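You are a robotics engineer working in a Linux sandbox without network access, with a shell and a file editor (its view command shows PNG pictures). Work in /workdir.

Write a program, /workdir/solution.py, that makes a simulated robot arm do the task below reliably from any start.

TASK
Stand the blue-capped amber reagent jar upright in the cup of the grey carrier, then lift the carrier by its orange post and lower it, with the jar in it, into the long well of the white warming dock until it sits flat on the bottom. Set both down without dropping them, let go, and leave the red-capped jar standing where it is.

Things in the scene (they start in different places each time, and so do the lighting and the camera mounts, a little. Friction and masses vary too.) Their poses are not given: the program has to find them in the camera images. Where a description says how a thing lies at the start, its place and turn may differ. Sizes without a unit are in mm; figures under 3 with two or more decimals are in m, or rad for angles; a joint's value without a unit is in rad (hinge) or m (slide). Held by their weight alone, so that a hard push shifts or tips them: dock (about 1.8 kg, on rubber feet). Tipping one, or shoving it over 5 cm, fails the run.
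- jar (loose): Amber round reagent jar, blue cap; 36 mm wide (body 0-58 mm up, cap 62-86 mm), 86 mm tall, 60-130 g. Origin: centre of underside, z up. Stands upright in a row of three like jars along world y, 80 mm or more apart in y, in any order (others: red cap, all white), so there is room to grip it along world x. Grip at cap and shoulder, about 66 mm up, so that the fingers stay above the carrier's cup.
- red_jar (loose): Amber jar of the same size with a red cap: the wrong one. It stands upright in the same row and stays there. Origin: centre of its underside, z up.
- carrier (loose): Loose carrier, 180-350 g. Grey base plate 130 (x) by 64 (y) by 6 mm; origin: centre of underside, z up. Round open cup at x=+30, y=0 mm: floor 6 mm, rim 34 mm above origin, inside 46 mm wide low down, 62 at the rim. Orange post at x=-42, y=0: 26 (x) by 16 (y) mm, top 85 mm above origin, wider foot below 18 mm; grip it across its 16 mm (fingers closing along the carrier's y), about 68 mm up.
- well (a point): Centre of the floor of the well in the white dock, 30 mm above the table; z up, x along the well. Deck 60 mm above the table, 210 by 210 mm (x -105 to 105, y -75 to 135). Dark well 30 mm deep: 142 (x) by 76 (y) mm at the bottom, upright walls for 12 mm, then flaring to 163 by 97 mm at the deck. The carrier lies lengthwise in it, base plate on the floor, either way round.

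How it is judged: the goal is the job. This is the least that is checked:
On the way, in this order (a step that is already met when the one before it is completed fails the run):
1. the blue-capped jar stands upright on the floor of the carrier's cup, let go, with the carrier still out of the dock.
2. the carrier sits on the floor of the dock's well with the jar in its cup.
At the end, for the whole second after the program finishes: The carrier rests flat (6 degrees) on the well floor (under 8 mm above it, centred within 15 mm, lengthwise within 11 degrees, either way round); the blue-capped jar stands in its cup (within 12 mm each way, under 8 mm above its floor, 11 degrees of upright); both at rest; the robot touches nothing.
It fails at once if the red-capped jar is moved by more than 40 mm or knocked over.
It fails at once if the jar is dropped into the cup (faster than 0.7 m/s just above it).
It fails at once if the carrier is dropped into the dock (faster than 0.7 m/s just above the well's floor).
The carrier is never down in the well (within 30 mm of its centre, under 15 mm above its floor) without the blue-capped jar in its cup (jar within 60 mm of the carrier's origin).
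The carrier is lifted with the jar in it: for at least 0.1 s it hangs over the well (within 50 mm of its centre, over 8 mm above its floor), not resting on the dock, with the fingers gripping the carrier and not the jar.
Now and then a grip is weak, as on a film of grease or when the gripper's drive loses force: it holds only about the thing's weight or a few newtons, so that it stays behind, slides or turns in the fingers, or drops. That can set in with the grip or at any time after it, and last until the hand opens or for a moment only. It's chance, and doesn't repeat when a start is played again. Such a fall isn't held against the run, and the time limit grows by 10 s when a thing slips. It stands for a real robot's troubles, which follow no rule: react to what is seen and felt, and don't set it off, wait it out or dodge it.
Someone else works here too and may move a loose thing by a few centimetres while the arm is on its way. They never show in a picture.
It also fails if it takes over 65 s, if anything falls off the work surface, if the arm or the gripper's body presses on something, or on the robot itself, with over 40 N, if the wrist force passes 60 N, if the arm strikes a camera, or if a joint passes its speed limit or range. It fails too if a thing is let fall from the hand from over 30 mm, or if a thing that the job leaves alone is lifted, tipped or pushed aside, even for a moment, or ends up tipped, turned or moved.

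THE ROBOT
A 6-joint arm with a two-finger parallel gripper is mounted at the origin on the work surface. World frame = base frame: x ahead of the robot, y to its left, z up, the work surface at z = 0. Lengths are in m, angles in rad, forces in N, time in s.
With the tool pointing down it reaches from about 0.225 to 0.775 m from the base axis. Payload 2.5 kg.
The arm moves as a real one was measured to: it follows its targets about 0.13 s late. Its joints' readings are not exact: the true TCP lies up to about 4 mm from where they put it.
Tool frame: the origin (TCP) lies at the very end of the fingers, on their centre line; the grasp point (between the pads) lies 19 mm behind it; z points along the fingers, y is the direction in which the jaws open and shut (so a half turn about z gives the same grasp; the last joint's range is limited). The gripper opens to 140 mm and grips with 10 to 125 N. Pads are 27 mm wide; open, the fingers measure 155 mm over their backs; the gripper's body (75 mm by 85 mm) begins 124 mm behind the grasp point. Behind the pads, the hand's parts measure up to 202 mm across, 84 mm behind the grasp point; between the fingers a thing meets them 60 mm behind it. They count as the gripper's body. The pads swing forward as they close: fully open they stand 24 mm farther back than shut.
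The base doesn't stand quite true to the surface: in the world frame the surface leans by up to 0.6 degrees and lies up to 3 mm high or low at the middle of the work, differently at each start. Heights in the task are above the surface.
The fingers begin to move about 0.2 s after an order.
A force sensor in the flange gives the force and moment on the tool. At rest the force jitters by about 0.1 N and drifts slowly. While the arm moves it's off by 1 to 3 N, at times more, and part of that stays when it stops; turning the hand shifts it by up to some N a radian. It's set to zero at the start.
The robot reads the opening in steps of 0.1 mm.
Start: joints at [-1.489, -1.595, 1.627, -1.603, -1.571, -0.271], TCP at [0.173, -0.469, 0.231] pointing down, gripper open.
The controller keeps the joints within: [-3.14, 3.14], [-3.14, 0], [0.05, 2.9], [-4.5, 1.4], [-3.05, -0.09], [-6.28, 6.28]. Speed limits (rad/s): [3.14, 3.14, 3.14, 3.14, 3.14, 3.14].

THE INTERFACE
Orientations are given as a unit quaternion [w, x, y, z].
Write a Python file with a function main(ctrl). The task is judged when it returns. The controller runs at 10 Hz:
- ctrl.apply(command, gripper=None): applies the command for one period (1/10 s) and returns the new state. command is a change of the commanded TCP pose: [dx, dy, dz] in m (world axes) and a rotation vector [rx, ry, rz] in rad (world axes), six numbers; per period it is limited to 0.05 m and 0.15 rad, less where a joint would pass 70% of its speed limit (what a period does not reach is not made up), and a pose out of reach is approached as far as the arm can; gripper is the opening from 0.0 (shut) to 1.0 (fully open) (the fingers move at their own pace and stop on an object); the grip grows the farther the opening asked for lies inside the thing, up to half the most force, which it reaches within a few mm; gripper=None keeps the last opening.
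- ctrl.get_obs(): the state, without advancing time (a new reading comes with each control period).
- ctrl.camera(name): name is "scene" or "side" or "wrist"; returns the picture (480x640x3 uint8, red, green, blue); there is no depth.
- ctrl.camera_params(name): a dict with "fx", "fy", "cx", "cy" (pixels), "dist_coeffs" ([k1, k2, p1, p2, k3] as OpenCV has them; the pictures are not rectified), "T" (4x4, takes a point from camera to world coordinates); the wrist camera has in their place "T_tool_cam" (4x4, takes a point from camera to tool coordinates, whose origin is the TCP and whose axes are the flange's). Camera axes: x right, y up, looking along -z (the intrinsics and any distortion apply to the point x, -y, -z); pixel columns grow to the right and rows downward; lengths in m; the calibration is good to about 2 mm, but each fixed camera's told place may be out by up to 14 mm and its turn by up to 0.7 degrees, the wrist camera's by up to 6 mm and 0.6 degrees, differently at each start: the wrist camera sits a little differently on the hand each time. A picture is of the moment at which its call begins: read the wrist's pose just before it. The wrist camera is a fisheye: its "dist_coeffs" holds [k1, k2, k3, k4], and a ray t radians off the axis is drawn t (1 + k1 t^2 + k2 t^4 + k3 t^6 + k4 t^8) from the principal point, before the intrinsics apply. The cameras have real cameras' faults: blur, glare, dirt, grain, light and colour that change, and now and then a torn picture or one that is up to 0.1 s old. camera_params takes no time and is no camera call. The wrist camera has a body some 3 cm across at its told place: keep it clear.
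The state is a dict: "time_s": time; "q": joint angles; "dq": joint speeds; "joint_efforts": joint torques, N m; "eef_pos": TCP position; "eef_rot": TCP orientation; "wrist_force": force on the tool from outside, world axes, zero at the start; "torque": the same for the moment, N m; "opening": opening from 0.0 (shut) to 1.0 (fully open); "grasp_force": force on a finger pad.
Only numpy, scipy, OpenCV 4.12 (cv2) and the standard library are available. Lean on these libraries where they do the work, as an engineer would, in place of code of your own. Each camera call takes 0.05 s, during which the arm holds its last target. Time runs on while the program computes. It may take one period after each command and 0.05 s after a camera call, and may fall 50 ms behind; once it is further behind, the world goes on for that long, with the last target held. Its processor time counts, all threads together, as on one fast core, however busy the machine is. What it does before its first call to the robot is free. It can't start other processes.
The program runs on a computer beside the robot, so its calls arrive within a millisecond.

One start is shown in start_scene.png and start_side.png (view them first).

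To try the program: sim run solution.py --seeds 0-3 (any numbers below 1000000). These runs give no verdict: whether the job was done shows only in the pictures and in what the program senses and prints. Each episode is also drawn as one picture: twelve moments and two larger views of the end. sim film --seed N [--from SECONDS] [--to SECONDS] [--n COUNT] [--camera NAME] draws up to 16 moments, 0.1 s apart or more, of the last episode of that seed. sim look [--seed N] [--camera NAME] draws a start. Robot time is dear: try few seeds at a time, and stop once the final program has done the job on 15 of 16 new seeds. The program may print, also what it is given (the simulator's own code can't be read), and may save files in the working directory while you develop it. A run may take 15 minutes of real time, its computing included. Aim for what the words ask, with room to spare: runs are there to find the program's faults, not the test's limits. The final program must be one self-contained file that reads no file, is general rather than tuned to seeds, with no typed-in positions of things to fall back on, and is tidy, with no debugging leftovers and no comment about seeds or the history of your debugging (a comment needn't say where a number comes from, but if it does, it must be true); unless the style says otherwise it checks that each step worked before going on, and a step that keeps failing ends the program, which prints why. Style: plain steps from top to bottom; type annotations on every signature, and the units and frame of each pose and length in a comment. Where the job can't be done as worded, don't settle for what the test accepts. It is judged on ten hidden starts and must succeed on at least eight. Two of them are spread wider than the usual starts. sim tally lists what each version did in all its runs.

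View /workdir/start_scene.png

View /workdir/start_side.png

```bash
cd /workdir; ls -la; sim --help; sim run --help; sim look --help; sim film --help; nproc; python3 --version
```

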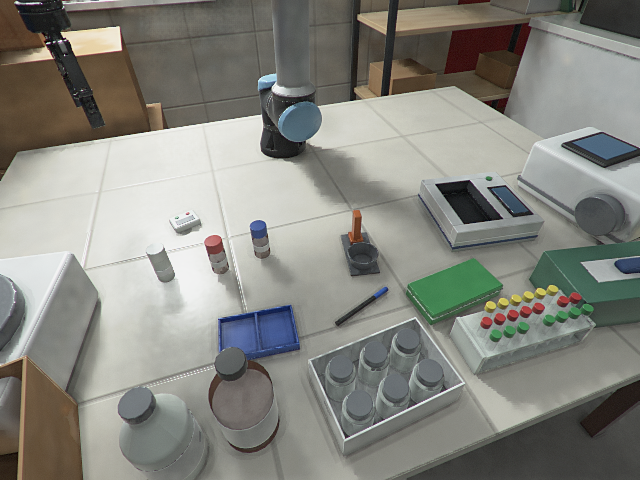

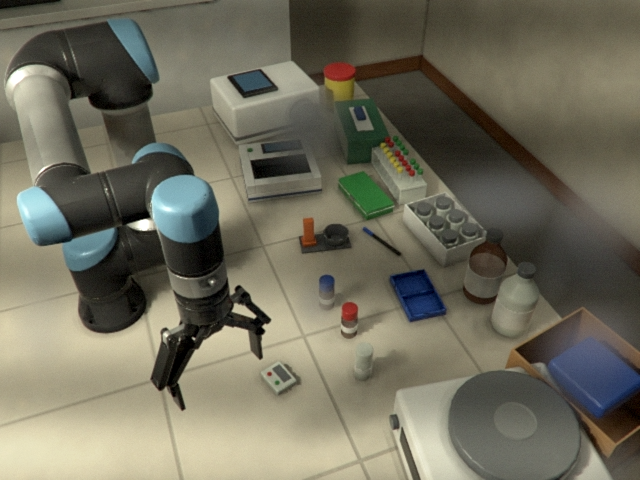

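```text
total 912
drwxr-xr-x  3 agent agent   4096 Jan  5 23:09 .
drwxr-xr-x 23 root  root    4096 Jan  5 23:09 ..
drwxr-xr-x  2 agent agent   4096 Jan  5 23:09 pics
-rw-r--r--  1 agent agent 460693 Jan  1  1970 start_scene.png
-rw-r--r--  1 agent agent 457590 Jan  1  1970 start_side.png
usage: sim [-h] {run,look,film,tally} ...

positional arguments:
  {run,look,film,tally}

options:
  -h, --help            show this help message and exit
usage: sim run [-h] [--seeds SEEDS] [--film] program

positional arguments:
  program

options:
  -h, --help     show this help message and exit
  --seeds SEEDS
  --film
usage: sim look [-h] [--seed SEED] [--camera CAMERA]

options:
  -h, --help       show this help message and exit
  --seed SEED
  --camera CAMERA
usage: sim film [-h] [--seed SEED] [--from START] [--to STOP] [--n N]
                [--camera CAMERA]

options:
  -h, --help       show this help message and exit
  --seed SEED
  --from START
  --to STOP
  --n N
  --camera CAMERA
4
Python 3.13.15
```

```bash
cd /workdir; for s in 1 2 3 4 5 6; do sim look --seed $s; done; sim look --seed 1 --camera wrist; ls pics; sim tally; python3 -c "import cv2,scipy,numpy;print(cv2.__version__,scipy.__version__,numpy.__version__)"; python3 -c "import matplotlib"
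```

```text
picture: /workdir/pics/look_1.png
picture: /workdir/pics/look_2.png
picture: /workdir/pics/look_3.png
picture: /workdir/pics/look_4.png
picture: /workdir/pics/look_5.png
picture: /workdir/pics/look_6.png
picture: /workdir/pics/look_7.png
look_1.png
look_2.png
look_3.png
look_4.png
look_5.png
look_6.png
look_7.png
no runs yet
4.12.0 1.16.1 2.3.5
Traceback (most recent call last):
  File "<string>", line 1, in <module>
    import matplotlib
ModuleNotFoundError: No module named 'matplotlib'
```

```bash
cd /workdir; python3 -c "
import cv2,numpy as np
I=[cv2.imread(f'pics/look_{i}.png') for i in range(1,8)]
print([i.shape for i in I])
"
```

View /workdir/pics/look_1.png

View /workdir/pics/look_7.png

```text
[(480, 640, 3), (480, 640, 3), (480, 640, 3), (480, 640, 3), (480, 640, 3), (480, 640, 3), (480, 640, 3)]
```

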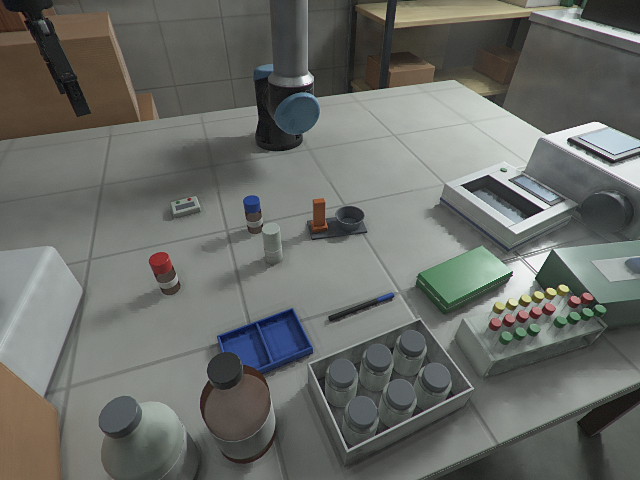

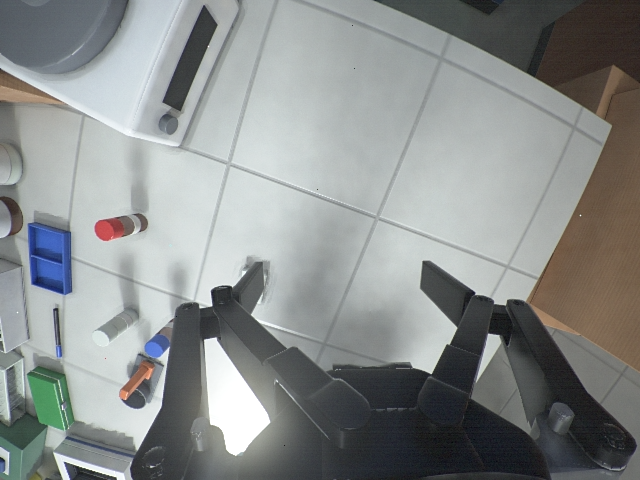

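```bash
cd /workdir; for s in 7 8 9 10 11 12 13; do sim look --seed $s >/dev/null; done; python3 -c "
import cv2,numpy as np
I=[cv2.imread(f'pics/look_{i}.png') for i in [2,3,4,5,6,8,9,10,11,12,13,14]]
cv2.imwrite('m1.png',np.vstack([np.hstack(I[0:3]),np.hstack(I[3:6])]))
cv2.imwrite('m2.png',np.vstack([np.hstack(I[6:9]),np.hstack(I[9:12])]))
"
cat > p0.py <<'E'
import numpy as np
np.set_printoptions(precision=4,suppress=True)
def main(ctrl):
    print(ctrl.get_obs())
    for n in ['scene','side','wrist']: print(n,ctrl.camera_params(n))
E
sim run p0.py --seeds 1-2
```

View /workdir/m1.png

View /workdir/m2.png

```text
seed 1: ran (1.3 s)
  peaks (forces smoothed over 0.04 s; joint_speed as a share of its limit): {'wrist_N': 0.02, 'joint_speed': 0.0}
  printed:
    {'time_s': 0.0, 'q': array([-1.4893, -1.5945,  1.6272, -1.6035, -1.5708, -0.2713]), 'dq': array([-0.0011,  0.0007, -0.0035, -0.0001,  0.0036,  0.0034]), 'joint_efforts': array([  0.2596, -22.4856, -23.6507,  -2.6935,   0.0697,   0.0624]), 'eef_pos': array([ 0.1728, -0.4692,  0.2312]), 'eef_rot': array([-0.    ,  0.8202, -0.5721,  0.    ]), 'wrist_force': array([0., 0., 0.]), 'torque': array([0.0109, 0.0073, 0.0041]), 'grasp_force': 0.0, 'opening': 0.9999428571428571}
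    scene {'fx': 366.73, 'fy': 366.79, 'cx': 320.78, 'cy': 231.74, 'dist_coeffs': array([-0.0328,  0.0366, -0.0002,  0.    , -0.0126]), 'T': array([[ 0.3272, -0.6305,  0.7039,  1.0567],
           [ 0.9449,  0.2119, -0.2494, -0.2297],
           [ 0.0081,  0.7467,  0.6651,  0.553 ],
           [ 0.    ,  0.    ,  0.    ,  1.    ]])}
    side {'fx': 609.3333333333333, 'fy': 609.3333333333333, 'cx': 327.23333333333335, 'cy': 253.1, 'dist_coeffs': array([-0.0038,  0.    ,  0.    ,  0.    ,  0.    ]), 'T': array([[ 0.923 ,  0.2841, -0.2593,  0.1298],
           [-0.3835,  0.6266, -0.6784, -1.0642],
           [-0.0302,  0.7257,  0.6874,  1.0698],
           [ 0.    ,  0.    ,  0.    ,  1.    ]])}
    wrist {'fx': 237.05, 'fy': 237.6, 'cx': 319.5, 'cy': 239.5, 'dist_coeffs': array([0.3497, 0.0012, 0.    , 0.    ]), 'T_tool_cam': array([[ 0.0006,  0.9737,  0.228 ,  0.0749],
           [ 1.    , -0.0007,  0.0003, -0.0245],
           [ 0.0005,  0.228 , -0.9737, -0.2226],
           [ 0.    ,  0.    ,  0.    ,  1.    ]])}
seed 2: ran (1.3 s)
  peaks (forces smoothed over 0.04 s; joint_speed as a share of its limit): {'wrist_N': 0.02, 'joint_speed': 0.0}
  printed:
    {'time_s': 0.0, 'q': array([-1.4892, -1.5945,  1.6272, -1.6035, -1.5708, -0.2712]), 'dq': array([-0.0009, -0.0016,  0.0027,  0.0012,  0.0022, -0.0027]), 'joint_efforts': array([ -0.1039, -22.2592, -23.7055,  -2.7177,  -0.0185,  -0.0483]), 'eef_pos': array([ 0.1728, -0.4692,  0.2312]), 'eef_rot': array([-0.    ,  0.8202, -0.572 , -0.    ]), 'wrist_force': array([0., 0., 0.]), 'torque': array([-0.0002,  0.0016,  0.0012]), 'grasp_force': 0.0, 'opening': 0.9999428571428571}
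    scene {'fx': 366.73, 'fy': 366.79, 'cx': 320.78, 'cy': 231.74, 'dist_coeffs': array([-0.0328,  0.0366, -0.0002,  0.    , -0.0126]), 'T': array([[ 0.2666, -0.6679,  0.6949,  1.0615],
           [ 0.9638,  0.1871, -0.19  , -0.2024],
           [-0.0031,  0.7204,  0.6936,  0.5807],
           [ 0.    ,  0.    ,  0.    ,  1.    ]])}
    side {'fx': 609.3333333333333, 'fy': 609.3333333333333, 'cx': 327.23333333333335, 'cy': 253.1, 'dist_coeffs': array([-0.0038,  0.    ,  0.    ,  0.    ,  0.    ]), 'T': array([[ 0.9272,  0.2483, -0.2805,  0.1175],
           [-0.3744,  0.6381, -0.6728, -1.0634],
           [ 0.0119,  0.7288,  0.6846,  1.081 ],
           [ 0.    ,  0.    ,  0.    ,  1.    ]])}
    wrist {'fx': 237.05, 'fy': 237.6, 'cx': 319.5, 'cy': 239.5, 'dist_coeffs': array([0.3497, 0.0012, 0.    , 0.    ]), 'T_tool_cam': array([[ 0.0006,  0.9737,  0.228 ,  0.0749],
           [ 1.    , -0.0007,  0.0003, -0.0244],
           [ 0.0005,  0.228 , -0.9737, -0.2227],
           [ 0.    ,  0.    ,  0.    ,  1.    ]])}
2 run
```

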